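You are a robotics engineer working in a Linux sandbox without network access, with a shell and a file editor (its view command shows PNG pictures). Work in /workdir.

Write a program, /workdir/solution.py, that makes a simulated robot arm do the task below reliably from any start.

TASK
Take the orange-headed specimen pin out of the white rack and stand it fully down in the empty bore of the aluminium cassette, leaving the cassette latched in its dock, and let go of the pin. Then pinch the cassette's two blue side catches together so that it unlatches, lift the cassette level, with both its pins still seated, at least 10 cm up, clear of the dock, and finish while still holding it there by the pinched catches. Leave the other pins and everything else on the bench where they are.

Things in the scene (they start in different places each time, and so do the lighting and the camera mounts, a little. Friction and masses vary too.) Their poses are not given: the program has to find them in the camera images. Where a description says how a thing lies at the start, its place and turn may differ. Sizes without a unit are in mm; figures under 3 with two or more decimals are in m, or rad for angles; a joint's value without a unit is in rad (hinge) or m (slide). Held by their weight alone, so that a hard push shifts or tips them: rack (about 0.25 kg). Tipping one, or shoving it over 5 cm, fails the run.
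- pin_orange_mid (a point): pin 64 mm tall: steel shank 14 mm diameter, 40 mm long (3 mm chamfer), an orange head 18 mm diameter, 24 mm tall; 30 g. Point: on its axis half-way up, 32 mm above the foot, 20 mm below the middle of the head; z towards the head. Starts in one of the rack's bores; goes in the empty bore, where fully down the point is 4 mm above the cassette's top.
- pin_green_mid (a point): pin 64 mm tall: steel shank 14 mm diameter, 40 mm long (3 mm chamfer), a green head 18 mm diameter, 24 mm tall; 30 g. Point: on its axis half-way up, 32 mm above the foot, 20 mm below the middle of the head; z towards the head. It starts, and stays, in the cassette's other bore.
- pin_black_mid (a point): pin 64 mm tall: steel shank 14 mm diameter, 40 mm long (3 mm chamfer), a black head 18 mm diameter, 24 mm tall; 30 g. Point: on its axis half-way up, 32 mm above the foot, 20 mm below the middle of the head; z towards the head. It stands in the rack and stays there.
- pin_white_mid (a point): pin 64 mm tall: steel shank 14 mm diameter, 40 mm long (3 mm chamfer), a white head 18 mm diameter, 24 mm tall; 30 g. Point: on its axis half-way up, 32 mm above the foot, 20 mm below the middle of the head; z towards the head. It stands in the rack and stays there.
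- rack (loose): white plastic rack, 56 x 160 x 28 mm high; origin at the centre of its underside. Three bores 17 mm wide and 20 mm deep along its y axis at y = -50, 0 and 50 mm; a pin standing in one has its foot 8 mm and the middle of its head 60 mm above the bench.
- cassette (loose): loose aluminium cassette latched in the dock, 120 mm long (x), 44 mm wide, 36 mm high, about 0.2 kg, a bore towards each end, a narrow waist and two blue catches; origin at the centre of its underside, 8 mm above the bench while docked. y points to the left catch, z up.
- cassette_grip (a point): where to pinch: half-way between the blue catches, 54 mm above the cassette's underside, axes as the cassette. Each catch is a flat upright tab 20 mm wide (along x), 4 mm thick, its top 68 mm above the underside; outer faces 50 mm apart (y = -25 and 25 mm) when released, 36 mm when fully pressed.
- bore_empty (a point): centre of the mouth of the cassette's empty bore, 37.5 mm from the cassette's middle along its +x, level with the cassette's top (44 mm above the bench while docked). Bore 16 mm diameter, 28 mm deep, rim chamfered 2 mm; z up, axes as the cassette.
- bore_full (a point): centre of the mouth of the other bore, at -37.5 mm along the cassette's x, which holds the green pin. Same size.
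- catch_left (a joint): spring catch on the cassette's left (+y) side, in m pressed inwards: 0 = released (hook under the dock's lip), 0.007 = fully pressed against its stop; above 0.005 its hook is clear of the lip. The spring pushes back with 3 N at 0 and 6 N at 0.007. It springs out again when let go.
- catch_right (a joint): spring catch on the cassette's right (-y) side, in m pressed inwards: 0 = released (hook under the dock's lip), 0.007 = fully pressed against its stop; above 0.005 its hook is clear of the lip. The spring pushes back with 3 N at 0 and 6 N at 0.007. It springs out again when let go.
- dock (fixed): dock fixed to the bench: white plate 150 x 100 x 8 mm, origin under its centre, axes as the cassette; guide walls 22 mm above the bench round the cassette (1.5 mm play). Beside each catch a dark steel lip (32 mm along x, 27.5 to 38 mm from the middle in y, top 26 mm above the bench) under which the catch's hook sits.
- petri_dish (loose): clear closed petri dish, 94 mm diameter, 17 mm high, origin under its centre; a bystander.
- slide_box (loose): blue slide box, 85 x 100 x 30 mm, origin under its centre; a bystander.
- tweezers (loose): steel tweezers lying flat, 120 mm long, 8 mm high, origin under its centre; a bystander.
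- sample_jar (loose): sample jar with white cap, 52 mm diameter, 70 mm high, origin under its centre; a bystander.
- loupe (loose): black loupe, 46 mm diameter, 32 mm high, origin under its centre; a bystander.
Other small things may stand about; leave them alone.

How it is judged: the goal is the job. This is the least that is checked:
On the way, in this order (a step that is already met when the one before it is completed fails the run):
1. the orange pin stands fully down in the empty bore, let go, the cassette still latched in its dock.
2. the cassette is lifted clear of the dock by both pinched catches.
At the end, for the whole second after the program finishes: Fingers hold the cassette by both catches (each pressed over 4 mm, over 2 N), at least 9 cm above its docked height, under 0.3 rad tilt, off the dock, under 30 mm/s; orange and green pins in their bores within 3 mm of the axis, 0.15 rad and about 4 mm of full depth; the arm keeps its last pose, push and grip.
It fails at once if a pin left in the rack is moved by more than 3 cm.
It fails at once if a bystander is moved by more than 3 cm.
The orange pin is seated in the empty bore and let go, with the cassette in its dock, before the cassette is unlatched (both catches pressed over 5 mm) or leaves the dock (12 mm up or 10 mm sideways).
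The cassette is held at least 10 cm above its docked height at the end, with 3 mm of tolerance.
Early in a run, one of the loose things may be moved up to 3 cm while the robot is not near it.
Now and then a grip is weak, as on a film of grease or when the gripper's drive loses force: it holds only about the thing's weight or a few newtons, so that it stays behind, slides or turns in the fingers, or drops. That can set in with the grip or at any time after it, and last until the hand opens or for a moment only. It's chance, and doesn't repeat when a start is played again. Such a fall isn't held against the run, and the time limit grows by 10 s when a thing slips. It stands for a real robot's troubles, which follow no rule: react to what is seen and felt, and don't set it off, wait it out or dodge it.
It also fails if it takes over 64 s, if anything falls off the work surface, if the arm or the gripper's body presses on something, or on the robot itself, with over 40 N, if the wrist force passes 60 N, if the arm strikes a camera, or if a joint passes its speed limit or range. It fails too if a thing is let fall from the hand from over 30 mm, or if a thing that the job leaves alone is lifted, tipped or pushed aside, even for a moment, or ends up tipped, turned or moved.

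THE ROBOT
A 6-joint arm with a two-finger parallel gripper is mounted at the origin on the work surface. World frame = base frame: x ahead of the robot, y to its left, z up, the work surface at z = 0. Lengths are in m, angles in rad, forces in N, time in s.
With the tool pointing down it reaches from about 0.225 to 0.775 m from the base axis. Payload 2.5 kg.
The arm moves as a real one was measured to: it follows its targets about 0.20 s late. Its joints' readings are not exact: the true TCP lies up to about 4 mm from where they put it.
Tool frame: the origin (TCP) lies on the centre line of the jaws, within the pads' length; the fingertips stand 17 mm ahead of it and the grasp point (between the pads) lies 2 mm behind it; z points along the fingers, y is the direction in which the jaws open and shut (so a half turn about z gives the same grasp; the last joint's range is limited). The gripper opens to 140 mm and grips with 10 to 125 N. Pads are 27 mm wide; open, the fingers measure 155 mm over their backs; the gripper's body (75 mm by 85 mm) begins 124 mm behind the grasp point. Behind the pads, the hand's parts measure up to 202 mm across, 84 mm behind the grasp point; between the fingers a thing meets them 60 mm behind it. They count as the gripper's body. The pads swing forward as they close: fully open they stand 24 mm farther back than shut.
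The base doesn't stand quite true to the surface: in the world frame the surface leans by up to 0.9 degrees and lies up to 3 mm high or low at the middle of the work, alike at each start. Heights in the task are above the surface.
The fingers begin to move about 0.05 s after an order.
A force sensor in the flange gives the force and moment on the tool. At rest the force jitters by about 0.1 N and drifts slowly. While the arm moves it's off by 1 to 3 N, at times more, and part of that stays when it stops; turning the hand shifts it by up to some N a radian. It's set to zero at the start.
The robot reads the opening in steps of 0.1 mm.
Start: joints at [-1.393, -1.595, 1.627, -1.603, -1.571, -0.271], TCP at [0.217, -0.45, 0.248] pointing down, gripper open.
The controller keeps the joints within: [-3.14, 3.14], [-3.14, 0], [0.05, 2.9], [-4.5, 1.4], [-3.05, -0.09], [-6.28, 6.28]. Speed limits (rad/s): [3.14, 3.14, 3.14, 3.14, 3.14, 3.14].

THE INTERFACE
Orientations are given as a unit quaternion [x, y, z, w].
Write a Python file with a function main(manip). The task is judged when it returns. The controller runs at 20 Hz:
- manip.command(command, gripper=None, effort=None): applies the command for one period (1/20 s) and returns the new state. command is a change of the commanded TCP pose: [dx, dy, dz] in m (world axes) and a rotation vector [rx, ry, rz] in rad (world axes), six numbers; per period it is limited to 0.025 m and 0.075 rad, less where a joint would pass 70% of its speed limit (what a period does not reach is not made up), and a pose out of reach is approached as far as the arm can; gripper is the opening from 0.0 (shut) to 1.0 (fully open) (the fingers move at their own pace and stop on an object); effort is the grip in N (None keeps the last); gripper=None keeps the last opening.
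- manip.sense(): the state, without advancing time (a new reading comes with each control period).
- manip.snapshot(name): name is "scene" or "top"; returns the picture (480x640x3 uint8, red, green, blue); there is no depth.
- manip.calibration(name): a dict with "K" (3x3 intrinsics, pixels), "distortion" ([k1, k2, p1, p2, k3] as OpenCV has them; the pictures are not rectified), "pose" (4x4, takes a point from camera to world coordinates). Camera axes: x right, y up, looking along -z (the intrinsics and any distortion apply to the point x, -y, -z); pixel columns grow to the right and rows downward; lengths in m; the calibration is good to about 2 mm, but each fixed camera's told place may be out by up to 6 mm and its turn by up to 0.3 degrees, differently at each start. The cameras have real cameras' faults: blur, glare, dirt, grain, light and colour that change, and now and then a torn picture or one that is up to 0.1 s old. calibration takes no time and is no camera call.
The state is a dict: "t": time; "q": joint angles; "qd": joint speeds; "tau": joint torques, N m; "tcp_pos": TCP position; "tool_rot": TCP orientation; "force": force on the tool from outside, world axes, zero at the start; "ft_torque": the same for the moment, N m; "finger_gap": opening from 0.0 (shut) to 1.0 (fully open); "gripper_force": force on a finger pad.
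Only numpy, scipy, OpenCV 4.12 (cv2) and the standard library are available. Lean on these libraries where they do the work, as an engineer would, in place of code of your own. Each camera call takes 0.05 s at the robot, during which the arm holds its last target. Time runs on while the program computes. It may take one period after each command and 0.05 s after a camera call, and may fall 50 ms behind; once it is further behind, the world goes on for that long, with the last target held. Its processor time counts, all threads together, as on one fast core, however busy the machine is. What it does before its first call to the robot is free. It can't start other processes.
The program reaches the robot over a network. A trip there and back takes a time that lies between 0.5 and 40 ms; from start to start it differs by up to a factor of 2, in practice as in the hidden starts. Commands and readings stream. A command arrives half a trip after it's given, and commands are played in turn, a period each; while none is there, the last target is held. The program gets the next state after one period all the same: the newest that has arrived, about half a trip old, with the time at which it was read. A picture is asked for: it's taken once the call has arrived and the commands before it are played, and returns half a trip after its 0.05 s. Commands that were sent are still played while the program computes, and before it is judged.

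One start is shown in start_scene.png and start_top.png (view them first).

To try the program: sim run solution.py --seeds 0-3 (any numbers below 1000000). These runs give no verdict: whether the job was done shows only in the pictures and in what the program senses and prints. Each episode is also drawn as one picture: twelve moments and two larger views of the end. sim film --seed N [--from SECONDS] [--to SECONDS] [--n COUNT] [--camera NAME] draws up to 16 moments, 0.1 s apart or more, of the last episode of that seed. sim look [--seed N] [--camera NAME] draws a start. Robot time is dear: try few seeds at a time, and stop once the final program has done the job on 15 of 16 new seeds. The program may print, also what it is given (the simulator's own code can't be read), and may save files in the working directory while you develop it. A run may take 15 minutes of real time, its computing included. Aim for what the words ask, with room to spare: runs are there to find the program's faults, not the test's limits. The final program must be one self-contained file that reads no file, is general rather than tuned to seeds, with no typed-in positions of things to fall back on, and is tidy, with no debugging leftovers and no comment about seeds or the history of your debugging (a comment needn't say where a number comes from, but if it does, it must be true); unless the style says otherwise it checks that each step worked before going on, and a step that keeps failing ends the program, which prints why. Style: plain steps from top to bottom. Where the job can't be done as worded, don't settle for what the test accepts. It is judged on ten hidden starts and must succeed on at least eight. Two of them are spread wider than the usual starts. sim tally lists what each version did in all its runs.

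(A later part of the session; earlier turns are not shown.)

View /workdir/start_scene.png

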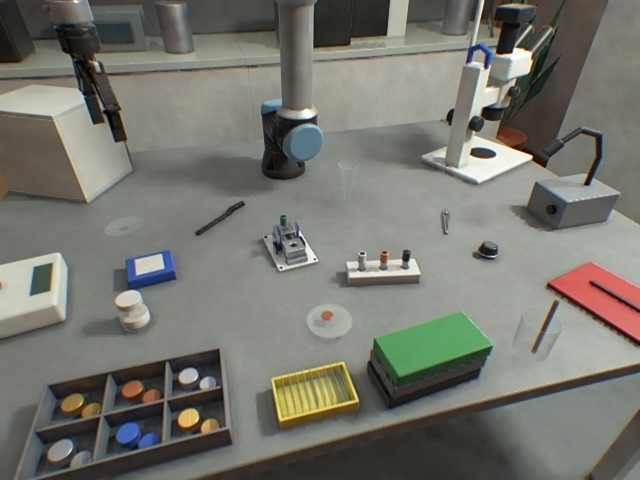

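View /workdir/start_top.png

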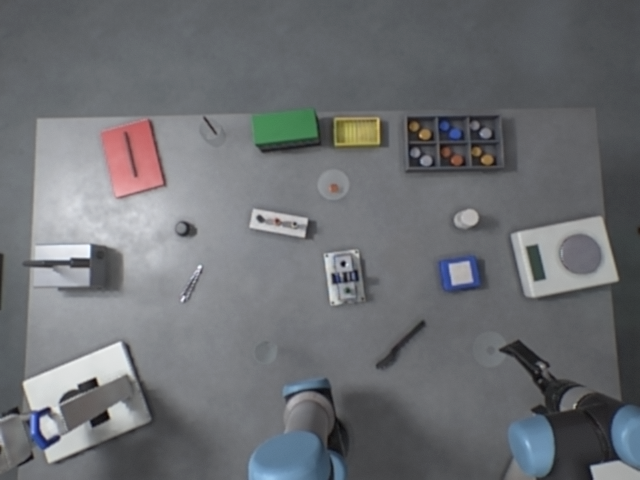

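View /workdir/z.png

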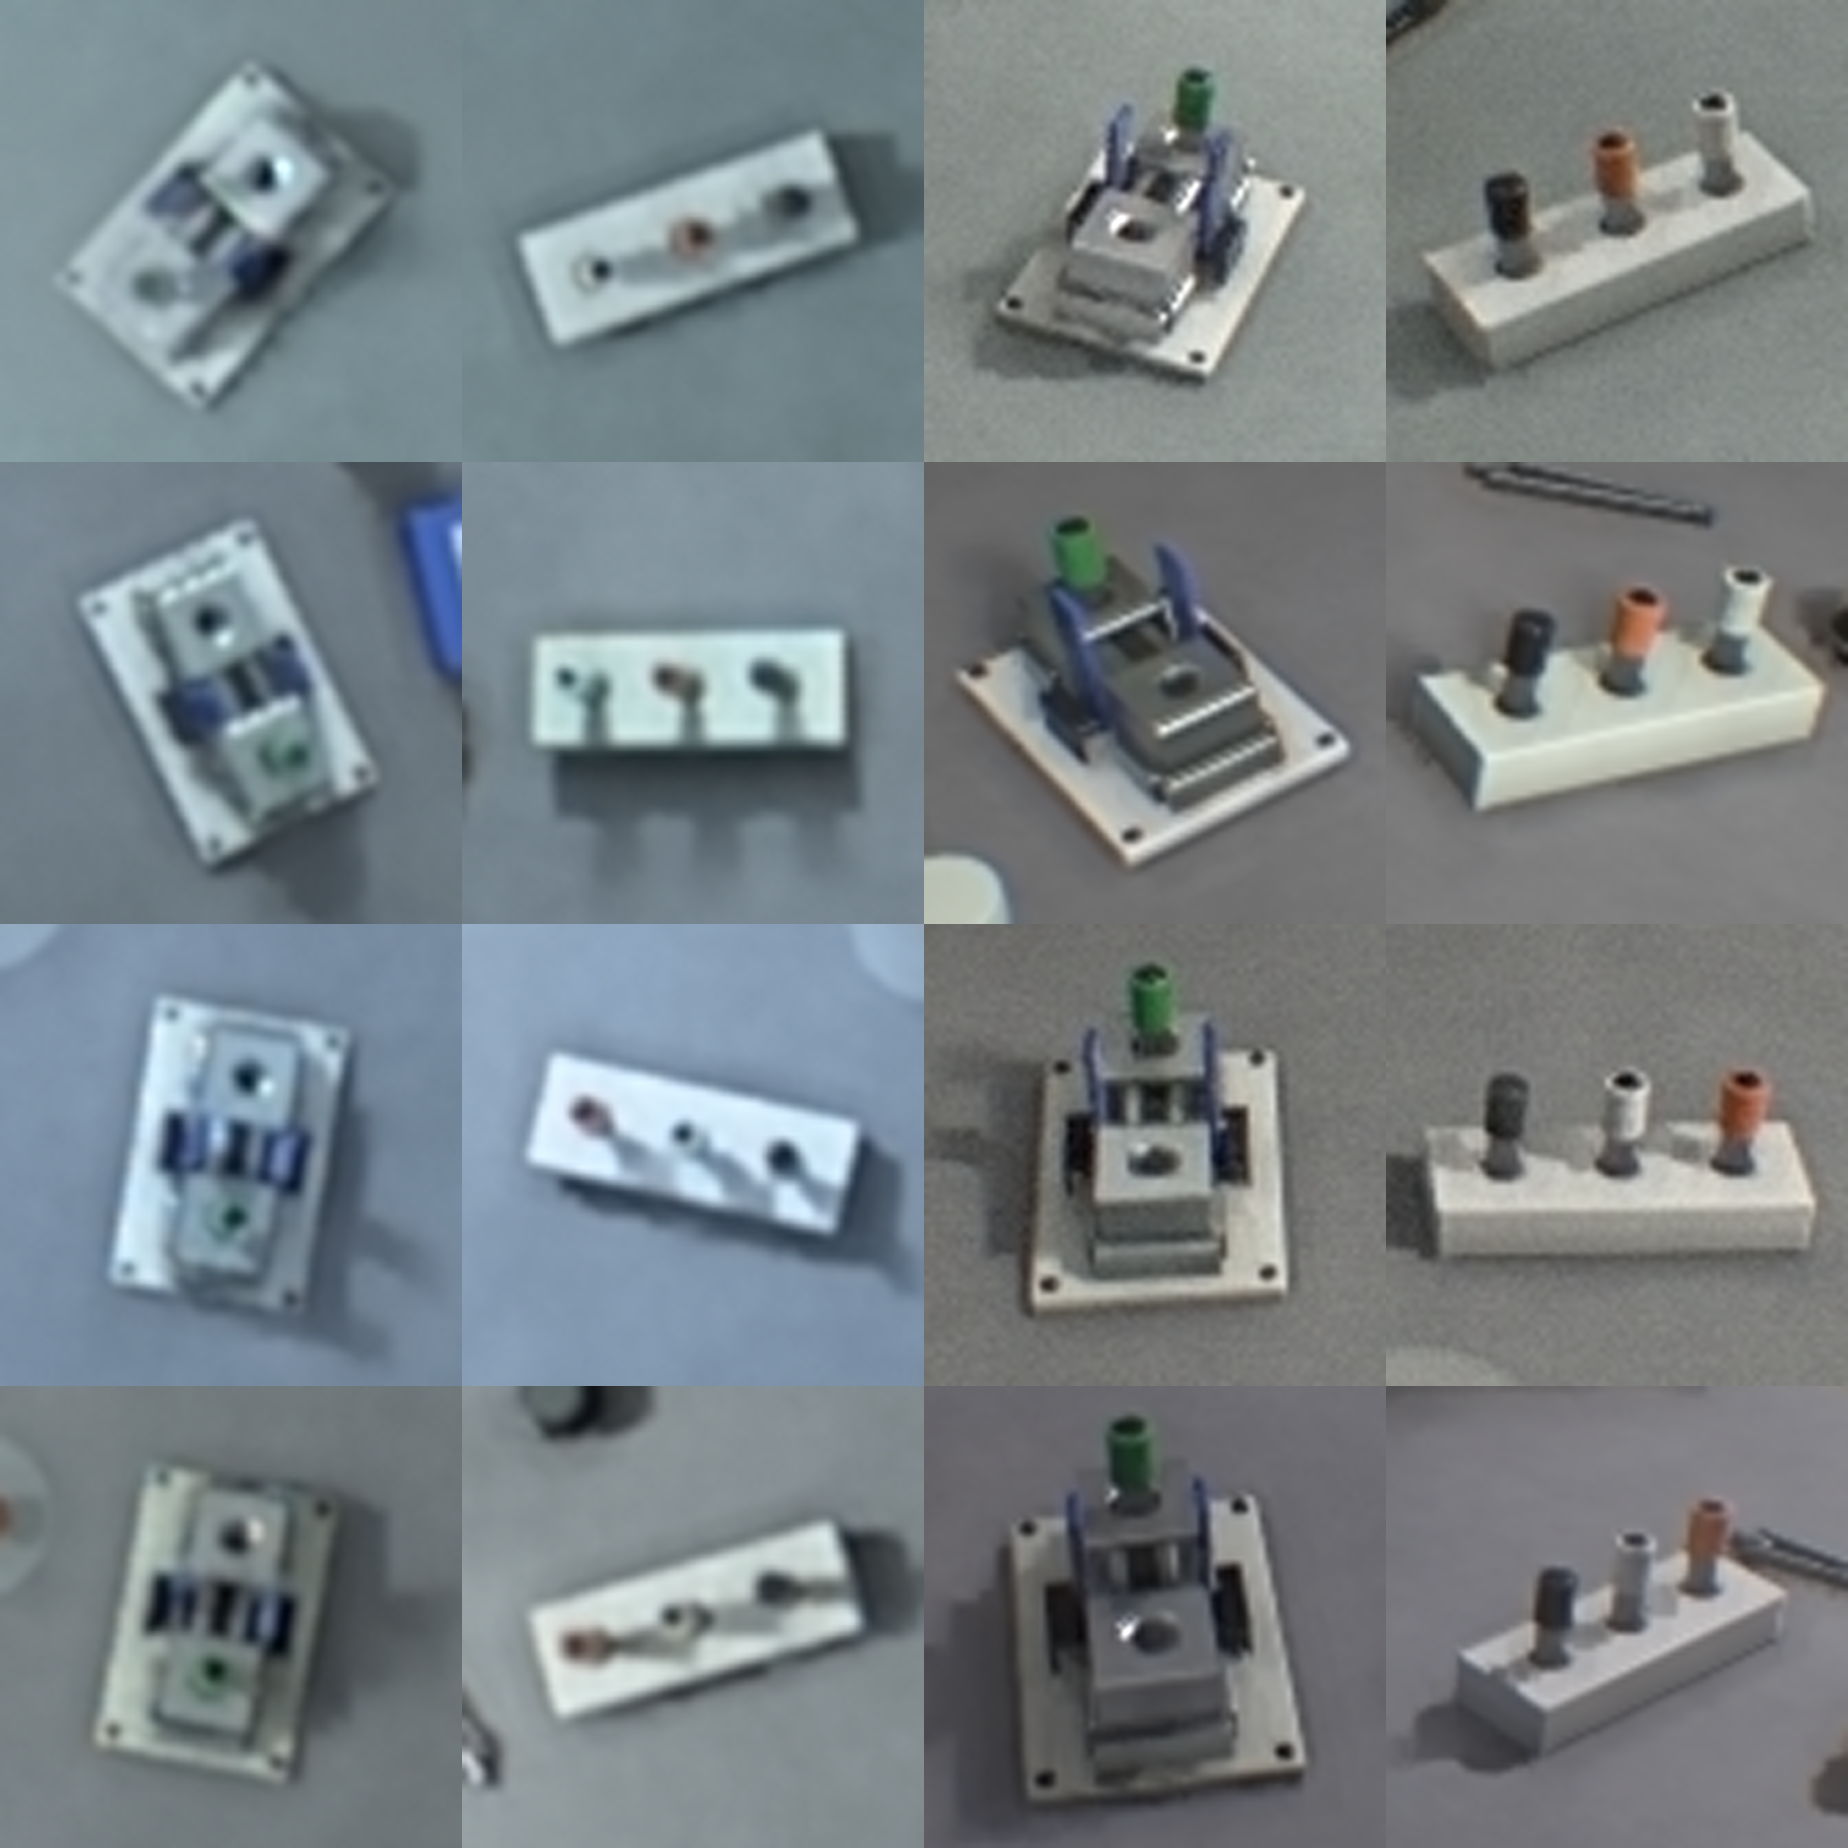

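```bash
cd /workdir; cat > exp1.py <<'E'
import numpy as np, cv2, pickle
from scipy.spatial.transform import Rotation as Rot
def main(m):
    log=[];shots=[]
    s=m.sense(); P=[s['tcp_pos'].copy(),Rot.from_quat(s['tool_rot'])]
    def step(p,R,g=None,e=None):
        s=m.command(np.r_[p-P[0],(R*P[1].inv()).as_rotvec()],g,e); P[0]=p.copy();P[1]=R
        log.append(dict(s,cmd=p.copy())); return s
    def move(p,R,g=None,v=.3):
        p=np.array(p,float);p0,R0=P; rv=(R*R0.inv()).as_rotvec()
        n=int(max(np.linalg.norm(p-p0)/v*1.5,np.linalg.norm(rv)/.9*1.5,.4)*20)+1
        for i in range(1,n+1):
            u=i/n;u=u*u*(3-2*u); step(p0+u*(p-p0),Rot.from_rotvec(u*rv)*R0,g)
    def wait(n,g=None):
        for _ in range(n): step(P[0],P[1],g)
    def down(yaw,tilt=0): return Rot.from_euler('y',-tilt)*Rot.from_euler('z',yaw)*Rot.from_euler('x',np.pi)
    def shot():
        shots.append(dict(s=m.sense(),**{c:[m.snapshot(c) for _ in range(3)] for c in('scene','top')}))
    shot()
    move([.55,-.05,.2],down(0),0.)
    for p,R,g in [([.55,0,.12],down(0),0),([.55,0,.12],down(0,.6),0),([.55,0,.12],down(0,.6),.3),([.55,0,.12],down(-1.57,.6),.3),([.55,0,.12],down(-1.57,.6),0),([.55,0,.12],down(-1.57,0),0.),([.55,0,.12],down(0,0),.3)]:
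        move(p,R,g);wait(10,g);shot()
    for xy in ([.57,.03],[.6,-.2],[.62,.22],[.42,.03]):
        move([P[0][0],P[0][1],.13],down(0),0.);move(xy+[.13],down(0),0.);move(xy+[.034],down(0),0.);wait(8)
        f0=log[-1]['force']
        for i in range(60):
            s=step(P[0]-[0,0,.0005],P[1])
            if s['force'][2]-f0[2]>4:break
        wait(6);print(xy,s['tcp_pos'],log[-1]['tcp_pos'],P[0],log[-1]['force']-f0)
    pickle.dump(dict(log=log,shots=shots,cal={c:m.calibration(c) for c in('scene','top')}),open('data/exp1.pk','wb'))
E
sim run exp1.py --seeds 0; python3 -c "import matplotlib; print(matplotlib.__version__)"; ls pics
```

```text
seed 0: stopped at 39.44 s: the force at the wrist passed 60 N (39.44 s)
  peaks (forces smoothed over 0.04 s; joint_speed as a share of its limit): {'wrist_N': 61.66, 'joint_speed': 0.39}
  printed:
    [0.57, 0.03] [0.57000732 0.02999711 0.0157633 ] [0.57016265 0.02994005 0.01542247] [0.57   0.03   0.0135] [-18.10340228   1.60407093  39.05072547]
    [0.6, -0.2] [ 0.60004147 -0.20004959  0.01692558] [ 0.60013545 -0.20015378  0.01665689] [ 0.6    -0.2     0.0145] [-15.53870035   7.20402228  33.77488072]
    [0.62, 0.22] [0.62004621 0.21999741 0.01389721] [0.62015204 0.22002587 0.01363921] [0.62   0.22   0.0115] [-15.78708866  -3.55882564  31.99066756]
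seed 0 drawn, picture: /workdir/pics/film_21_0.png
1 run
film_21_0.png
Traceback (most recent call last):
  File "<string>", line 1, in <module>
    import matplotlib; print(matplotlib.__version__)
    ^^^^^^^^^^^^^^^^^
ModuleNotFoundError: No module named 'matplotlib'
```

```bash
cd /workdir; python3 - <<'E'
s=open('exp1.py').read()
s=s.replace("for xy in ([.57,.03],[.6,-.2],[.62,.22],[.42,.03]):","for xy in ([.42,.03],):").replace("[.034]","[.026]").replace("[0,0,.0005]","[0,0,.00025]").replace("f0[2]>4:break","f0[2]>2.5:break\n        step(s['tcp_pos']+[0,0,.0005],P[1])")
open('exp1.py','w').write(s)
E
sim run exp1.py --seeds 0; cat > common.py <<'E'
import numpy as np, cv2
def proj(cal,P):
    T=cal['pose'];c=(np.atleast_2d(P)-T[:3,3])@T[:3,:3]*[1,-1,-1]
    return cv2.projectPoints(c,np.zeros(3),np.zeros(3),cal['K'],cal['distortion'])[0][:,0]
E
cat > v3.py <<'E'
import pickle;from common import *
d=pickle.load(open('data/exp1.pk','rb'));t=[]
for sh in d['shots'][1:]:
    for c in('scene','top'):
        u=proj(d['cal'][c],sh['s']['tcp_pos'])[0];x,y=u.astype(int)
        im=np.mean(sh[c],0).astype(np.uint8)[...,::-1]
        im=cv2.resize(im[y-50:y+40,x-45:x+45],(450,450),interpolation=cv2.INTER_CUBIC)
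        cv2.circle(im,(int((u[0]-x+45.5)*5),int((u[1]-y+50.5)*5)),3,(0,0,255),-1);t.append(im)
t+=[t[0]*0]*2
cv2.imwrite('z.png',np.vstack([np.hstack(t[i*4:i*4+4]) for i in range(4)]))
np.set_printoptions(precision=2,suppress=True,linewidth=200)
L=d['log']
for l in L[:70:2]+L[-70:]: print(round(l['t'],2),l['cmd']*1e3,l['tcp_pos']*1e3,l['force'],l['ft_torque'],round(l['finger_gap']*140,1),round(l['gripper_force'],1))
E
python3 v3.py
```

View /workdir/z.png

View /workdir/pics/film_21_0.png

```text
seed 0: ran (25.02 s, 0.07 s of it while the program computed)
  peaks (forces smoothed over 0.04 s; joint_speed as a share of its limit): {'wrist_N': 22.51, 'joint_speed': 0.39}
  printed:
    [0.42, 0.03] [0.42003901 0.02997238 0.01695467] [0.42005823 0.02997778 0.01727317] [0.42003901 0.02997238 0.01745467] [-0.36823125 -0.15844503 -0.23533567]
seed 0 drawn, picture: /workdir/pics/film_22_0.png
1 run
0.56 [ 217.3  -450.07  248.15] [ 216.95 -450.49  248.2 ] [-0.22 -0.07  0.06] [ 0.   -0.01 -0.  ] 140.1 0.0
0.66 [ 220.03 -446.79  247.75] [ 217.04 -450.41  248.2 ] [-0.21 -0.21 -0.23] [-0.04 -0.   -0.  ] 126.1 0.0
0.76 [ 225.28 -440.47  246.99] [ 217.85 -449.41  248.05] [-0.93 -0.63 -0.09] [-0.05  0.05 -0.01] 101.0 0.0
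0.86 [ 232.84 -431.38  245.9 ] [ 220.42 -446.33  247.65] [-0.34 -1.47 -0.09] [-0.06  0.04 -0.  ] 76.0 0.0
0.96 [ 242.5  -419.77  244.5 ] [ 225.18 -440.67  246.96] [-1.44 -0.95 -0.26] [-0.07  0.07  0.02] 51.0 0.0
1.06 [ 254.03 -405.9   242.83] [ 232.17 -432.39  245.99] [-1.28 -0.04 -0.09] [-0.06  0.08  0.01] 25.9 0.0
1.16 [ 267.23 -390.03  240.92] [ 241.29 -421.6   244.7 ] [-1.1  -0.46  0.07] [-0.05  0.09 -0.  ] 1.6 0.0
1.26 [ 281.88 -372.41  238.8 ] [ 252.34 -408.52  243.14] [-1.95 -0.33  0.04] [-0.04  0.07 -0.  ] 0.0 0.0
1.36 [ 297.76 -353.31  236.5 ] [ 265.1  -393.39  241.33] [-2.08  1.22 -0.9 ] [-0.04  0.1  -0.01] 0.0 0.0
1.46 [ 314.66 -332.99  234.06] [ 279.38 -376.46  239.29] [-2.21 -0.63 -0.74] [-0.05  0.1   0.  ] 0.0 0.0
1.56 [ 332.37 -311.69  231.49] [ 294.93 -357.98  237.06] [-3.59  0.26  0.18] [-0.04  0.12  0.01] 0.0 0.0
1.66 [ 350.67 -289.69  228.85] [ 311.54 -338.22  234.67] [-2.87 -0.22  0.48] [-0.03  0.13  0.  ] 0.0 0.0
1.76 [ 369.35 -267.23  226.14] [ 329.   -317.42  232.15] [-3.9   0.2  -0.96] [-0.02  0.15  0.03] 0.0 0.0
1.86 [ 388.18 -244.58  223.42] [ 347.06 -295.85  229.54] [-3.22 -1.38 -0.34] [-0.02  0.13  0.01] 0.0 0.0
1.96 [ 406.97 -221.99  220.7 ] [ 365.54 -273.75  226.88] [-3.7  -1.49 -0.28] [-0.03  0.18  0.04] 0.0 0.0
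2.06 [ 425.48 -199.73  218.02] [ 384.19 -251.38  224.15] [-4.95 -0.65  0.03] [-0.04  0.18  0.03] 0.0 0.0
2.16 [ 443.51 -178.05  215.41] [ 402.83 -228.99  221.49] [-6.19 -0.66 -0.61] [-0.02  0.19  0.03] 0.0 0.0
2.26 [ 460.85 -157.21  212.9 ] [ 421.23 -206.82  218.85] [-5.5  -0.54  0.74] [-0.04  0.21  0.04] 0.0 0.0
2.36 [ 477.27 -137.46  210.53] [ 439.2  -185.15  216.27] [-7.02 -0.89 -0.49] [-0.04  0.23  0.05] 0.0 0.0
2.46 [ 492.56 -119.07  208.31] [ 456.51 -164.21  213.78] [-6.99 -1.4  -0.67] [-0.04  0.22  0.04] 0.0 0.0
2.56 [ 506.51 -102.3   206.29] [ 472.96 -144.27  211.4 ] [-7.2  -1.76  0.43] [-0.05  0.22  0.03] 0.0 0.0
2.66 [518.9  -87.39 204.5 ] [ 488.34 -125.57  209.17] [-7.4  -1.95 -0.13] [-0.07  0.25  0.06] 0.0 0.0
2.76 [529.53 -74.62 202.96] [ 502.43 -108.4   207.11] [-6.71 -1.07 -1.11] [-0.06  0.23  0.06] 0.0 0.0
2.86 [538.16 -64.24 201.71] [515.04 -93.02 205.25] [-8.02 -2.85  0.17] [-0.07  0.25  0.05] 0.0 0.0
2.96 [544.6  -56.5  200.78] [525.93 -79.68 203.64] [-8.37 -2.6   0.34] [-0.06  0.25  0.08] 0.0 0.0
3.06 [548.61 -51.67 200.2 ] [534.89 -68.68 202.28] [-7.73 -2.78  0.44] [-0.06  0.22  0.07] 0.0 0.0
3.16 [550. -50. 200.] [541.72 -60.26 201.24] [-8.62 -3.08 -0.65] [-0.07  0.25  0.06] 0.0 0.0
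3.26 [550.   -44.8  191.68] [546.21 -54.68 200.59] [-8.13 -2.96  0.3 ] [-0.09  0.26  0.08] 0.0 0.0
3.36 [550.   -32.4  171.84] [548.63 -50.74 198.37] [-8.85 -4.6   0.8 ] [-0.2   0.28  0.07] 0.0 0.0
3.46 [550.   -17.6  148.16] [549.85 -44.25 189.62] [-8.58 -3.66  1.77] [-0.2   0.29  0.08] 0.0 0.0
3.56 [550.    -5.2  128.32] [550.47 -33.73 173.25] [-7.91 -5.04  0.25] [-0.17  0.29  0.06] 0.0 0.0
3.66 [550.   0. 120.] [550.66 -21.19 153.35] [-9.04 -3.64 -0.72] [-0.11  0.28  0.07] 0.0 0.0
3.76 [550.   0. 120.] [550.37 -10.33 136.13] [-8.12 -2.92 -0.39] [-0.02  0.29  0.08] 0.0 0.0
3.86 [550.   0. 120.] [550.06  -4.17 126.49] [-8.57 -3.1  -0.46] [-0.05  0.3   0.09] 0.0 0.0
3.96 [550.   0. 120.] [550.06  -1.59 122.53] [-8.72 -3.06  0.  ] [-0.1   0.3   0.07] 0.0 0.0
20.18 [427.2   28.34 130.  ] [477.59  16.66 130.85] [-8.51 -3.72  0.17] [-0.14  0.31  0.07] 0.0 0.0
20.23 [421.9   29.56 130.  ] [465.39  19.49 130.94] [-9.48 -3.53 -0.56] [-0.13  0.35  0.08] 0.0 0.0
20.28 [420.  30. 130.] [454.05  22.12 130.96] [-9.11 -3.73  0.62] [-0.1   0.39  0.06] 0.0 0.0
20.33 [420.    30.   127.58] [444.15  24.43 130.89] [-9.01 -3.35 -0.3 ] [-0.1   0.43  0.07] 0.0 0.0
20.38 [420.    30.   120.94] [436.22  26.29 130.74] [-9.02 -3.07  0.11] [-0.08  0.46  0.07] 0.0 0.0
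20.43 [420.    30.   111.01] [430.6   27.6  130.21] [-9.14 -2.91  0.73] [-0.1   0.42  0.06] 0.0 0.0
20.48 [420.    30.    98.75] [426.87  28.46 128.47] [-9.13 -3.24  1.29] [-0.11  0.4   0.05] 0.0 0.0
20.53 [420.    30.    85.07] [424.54  28.99 124.74] [-8.88 -3.4   1.79] [-0.1   0.37  0.07] 0.0 0.0
20.58 [420.    30.    70.93] [423.14  29.3  118.59] [-8.19 -3.14  1.7 ] [-0.1   0.32  0.07] 0.0 0.0
20.63 [420.    30.    57.25] [422.33  29.48 110.24] [-8.64 -3.94  0.75] [-0.13  0.33  0.07] 0.0 0.0
20.68 [420.    30.    44.99] [421.9   29.57  99.96] [-7.97 -3.49  0.12] [-0.12  0.32  0.07] 0.0 0.0
20.73 [420.    30.    35.06] [421.67  29.61  88.34] [-9.72 -3.15 -0.28] [-0.11  0.3   0.08] 0.0 0.0
20.78 [420.    30.    28.42] [421.49  29.64  76.13] [-9.86 -4.08  0.41] [-0.12  0.3   0.08] 0.0 0.0
20.83 [420.  30.  26.] [421.29  29.69  64.13] [-8.75 -3.47  0.12] [-0.13  0.28  0.08] 0.0 0.0
20.88 [420.  30.  26.] [421.    29.74  53.21] [-8.29 -3.56 -1.09] [-0.12  0.3   0.06] 0.0 0.0
20.93 [420.  30.  26.] [420.64  29.83  44.23] [-8.95 -3.71 -1.54] [-0.12  0.29  0.07] 0.0 0.0
20.98 [420.  30.  26.] [420.31  29.9   37.67] [-8.72 -4.05 -0.83] [-0.11  0.3   0.08] 0.0 0.0
21.03 [420.  30.  26.] [420.12  29.96  33.29] [-8.81 -3.11 -0.74] [-0.11  0.28  0.07] 0.0 0.0
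21.08 [420.  30.  26.] [420.04  29.98  30.51] [-8.33 -3.71 -0.17] [-0.13  0.3   0.08] 0.0 0.0
21.13 [420.  30.  26.] [420.05  29.98  28.81] [-8.44 -2.94  0.01] [-0.11  0.29  0.08] 0.0 0.0
21.18 [420.  30.  26.] [420.03  29.99  27.75] [-8.68 -3.06  0.34] [-0.12  0.31  0.08] 0.0 0.0
21.23 [420.  30.  26.] [420.    29.99  27.05] [-8.21 -3.22  0.44] [-0.11  0.29  0.08] 0.0 0.0
21.28 [420.    30.    25.75] [419.99  30.    26.63] [-8.6  -2.7   0.53] [-0.11  0.28  0.07] 0.0 0.0
21.33 [420.   30.   25.5] [419.99  30.    26.38] [-8.4  -2.98  0.5 ] [-0.12  0.28  0.07] 0.0 0.0
21.38 [420.    30.    25.25] [420.01  30.    26.19] [-8.73 -2.93  0.52] [-0.1   0.3   0.08] 0.0 0.0
21.43 [420.  30.  25.] [420.01  30.    26.  ] [-8.6  -2.96  0.46] [-0.1   0.29  0.06] 0.0 0.0
21.48 [420.    30.    24.75] [420.01  30.    25.8 ] [-8.66 -2.91  0.47] [-0.12  0.29  0.08] 0.0 0.0
21.53 [420.   30.   24.5] [420.01  30.    25.58] [-8.77 -2.71  0.46] [-0.11  0.29  0.07] 0.0 0.0
21.58 [420.    30.    24.25] [420.01  30.    25.35] [-8.63 -2.89  0.11] [-0.1   0.28  0.07] 0.0 0.0
21.63 [420.  30.  24.] [420.    30.    25.11] [-8.46 -3.07  0.03] [-0.11  0.29  0.07] 0.0 0.0
21.68 [420.    30.    23.75] [420.    30.    24.86] [-8.43 -2.85 -0.01] [-0.11  0.28  0.07] 0.0 0.0
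21.73 [420.   30.   23.5] [420.01  30.    24.63] [-8.44 -2.87  0.06] [-0.1   0.29  0.07] 0.0 0.0
21.78 [420.    30.    23.25] [420.    30.    24.37] [-8.26 -2.77  0.32] [-0.11  0.29  0.07] 0.0 0.0
21.83 [420.  30.  23.] [420.    30.    24.12] [-8.29 -2.75  0.39] [-0.12  0.29  0.07] 0.0 0.0
21.88 [420.    30.    22.75] [420.    30.    23.88] [-8.46 -3.05  0.65] [-0.12  0.28  0.08] 0.0 0.0
21.93 [420.   30.   22.5] [420.    30.    23.63] [-8.42 -3.02  0.77] [-0.09  0.29  0.06] 0.0 0.0
21.98 [420.    30.    22.25] [420.    30.    23.38] [-8.7  -3.    0.46] [-0.11  0.31  0.08] 0.0 0.0
22.03 [420.  30.  22.] [420.    30.    23.13] [-8.58 -2.91  0.6 ] [-0.11  0.29  0.06] 0.0 0.0
22.08 [420.    30.    21.75] [420.    30.    22.88] [-8.52 -3.11  0.57] [-0.13  0.31  0.06] 0.0 0.0
22.13 [420.   30.   21.5] [420.    30.    22.63] [-8.59 -3.11  0.36] [-0.1   0.29  0.08] 0.0 0.0
22.18 [420.    30.    21.25] [420.    30.    22.38] [-8.55 -3.03  0.14] [-0.13  0.29  0.08] 0.0 0.0
22.23 [420.  30.  21.] [420.    30.    22.13] [-8.84 -3.02  0.47] [-0.1   0.31  0.07] 0.0 0.0
22.28 [420.    30.    20.75] [420.    30.    21.88] [-8.59 -3.02  0.23] [-0.11  0.3   0.07] 0.0 0.0
22.33 [420.   30.   20.5] [420.    30.    21.63] [-8.39 -2.88  0.38] [-0.12  0.29  0.07] 0.0 0.0
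22.38 [420.    30.    20.25] [420.    30.    21.38] [-8.5  -2.92  0.31] [-0.1   0.29  0.07] 0.0 0.0
22.43 [420.  30.  20.] [420.    30.    21.13] [-8.36 -2.73  0.47] [-0.11  0.3   0.07] 0.0 0.0
22.48 [420.    30.    19.75] [420.    30.    20.88] [-8.64 -3.17  0.49] [-0.11  0.3   0.08] 0.0 0.0
22.53 [420.   30.   19.5] [420.01  30.    20.63] [-8.41 -2.96  0.34] [-0.11  0.29  0.08] 0.0 0.0
22.58 [420.    30.    19.25] [420.    30.    20.38] [-8.51 -3.06  0.3 ] [-0.12  0.29  0.06] 0.0 0.0
22.63 [420.  30.  19.] [420.    30.    20.13] [-8.63 -3.25  0.16] [-0.12  0.29  0.06] 0.0 0.0
22.68 [420.    30.    18.75] [420.    30.01  19.88] [-8.47 -3.25  0.21] [-0.12  0.3   0.09] 0.0 0.0
22.73 [420.   30.   18.5] [420.    30.    19.63] [-8.62 -3.02  0.28] [-0.12  0.29  0.06] 0.0 0.0
22.78 [420.    30.    18.25] [420.    30.    19.38] [-8.36 -3.23 -0.01] [-0.12  0.29  0.06] 0.0 0.0
22.83 [420.  30.  18.] [420.    30.    19.13] [-8.24 -2.81  0.38] [-0.11  0.28  0.07] 0.0 0.0
22.88 [420.    30.    17.75] [420.    30.    18.88] [-8.39 -2.81  0.27] [-0.1   0.28  0.07] 0.0 0.0
22.93 [420.   30.   17.5] [420.    30.    18.63] [-8.63 -2.71  0.29] [-0.11  0.28  0.09] 0.0 0.0
22.98 [420.    30.    17.25] [420.01  30.    18.38] [-8.64 -3.17  0.28] [-0.11  0.28  0.06] 0.0 0.0
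23.03 [420.  30.  17.] [420.    30.01  18.13] [-8.68 -3.3   0.48] [-0.12  0.29  0.07] 0.0 0.0
23.08 [420.    30.    16.75] [420.01  30.    17.88] [-8.63 -3.35  0.45] [-0.13  0.28  0.07] 0.0 0.0
23.13 [420.   30.   16.5] [420.    30.    17.63] [-8.36 -3.35  0.5 ] [-0.12  0.27  0.09] 0.0 0.0
23.18 [420.    30.    16.25] [420.    30.    17.38] [-8.86 -3.24  0.21] [-0.12  0.29  0.08] 0.0 0.0
23.23 [420.  30.  16.] [420.01  30.    17.13] [-8.72 -3.17  0.54] [-0.11  0.3   0.07] 0.0 0.0
23.28 [420.    30.    15.75] [420.04  29.97  16.95] [-12.35  -2.7    9.96] [0.07 1.61 0.06] 0.0 4.8
23.33 [420.04  29.97  17.45] [420.07  29.95  16.89] [-15.86  -1.81  18.06] [0.3  2.9  0.05] 0.0 8.9
23.38 [420.04  29.97  17.45] [420.09  29.94  16.85] [-18.52  -1.46  23.83] [0.46 3.86 0.06] 0.0 11.8
23.43 [420.04  29.97  17.45] [420.07  29.96  16.93] [-15.    -1.95  14.37] [0.25 2.58 0.06] 0.0 7.0
23.48 [420.04  29.97  17.45] [420.02  29.98  17.  ] [-11.39  -2.6    5.44] [0.04 1.32 0.06] 0.0 2.6
23.53 [420.04  29.97  17.45] [420.    30.    17.08] [-9.4  -2.76  0.94] [-0.07  0.53  0.07] -0.0 0.4
23.58 [420.04  29.97  17.45] [420.04  29.99  17.17] [-8.39 -3.14  0.13] [-0.12  0.31  0.08] -0.0 0.0
23.63 [420.04  29.97  17.45] [420.06  29.98  17.27] [-8.57 -3.38  0.2 ] [-0.12  0.29  0.07] -0.0 0.0
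```

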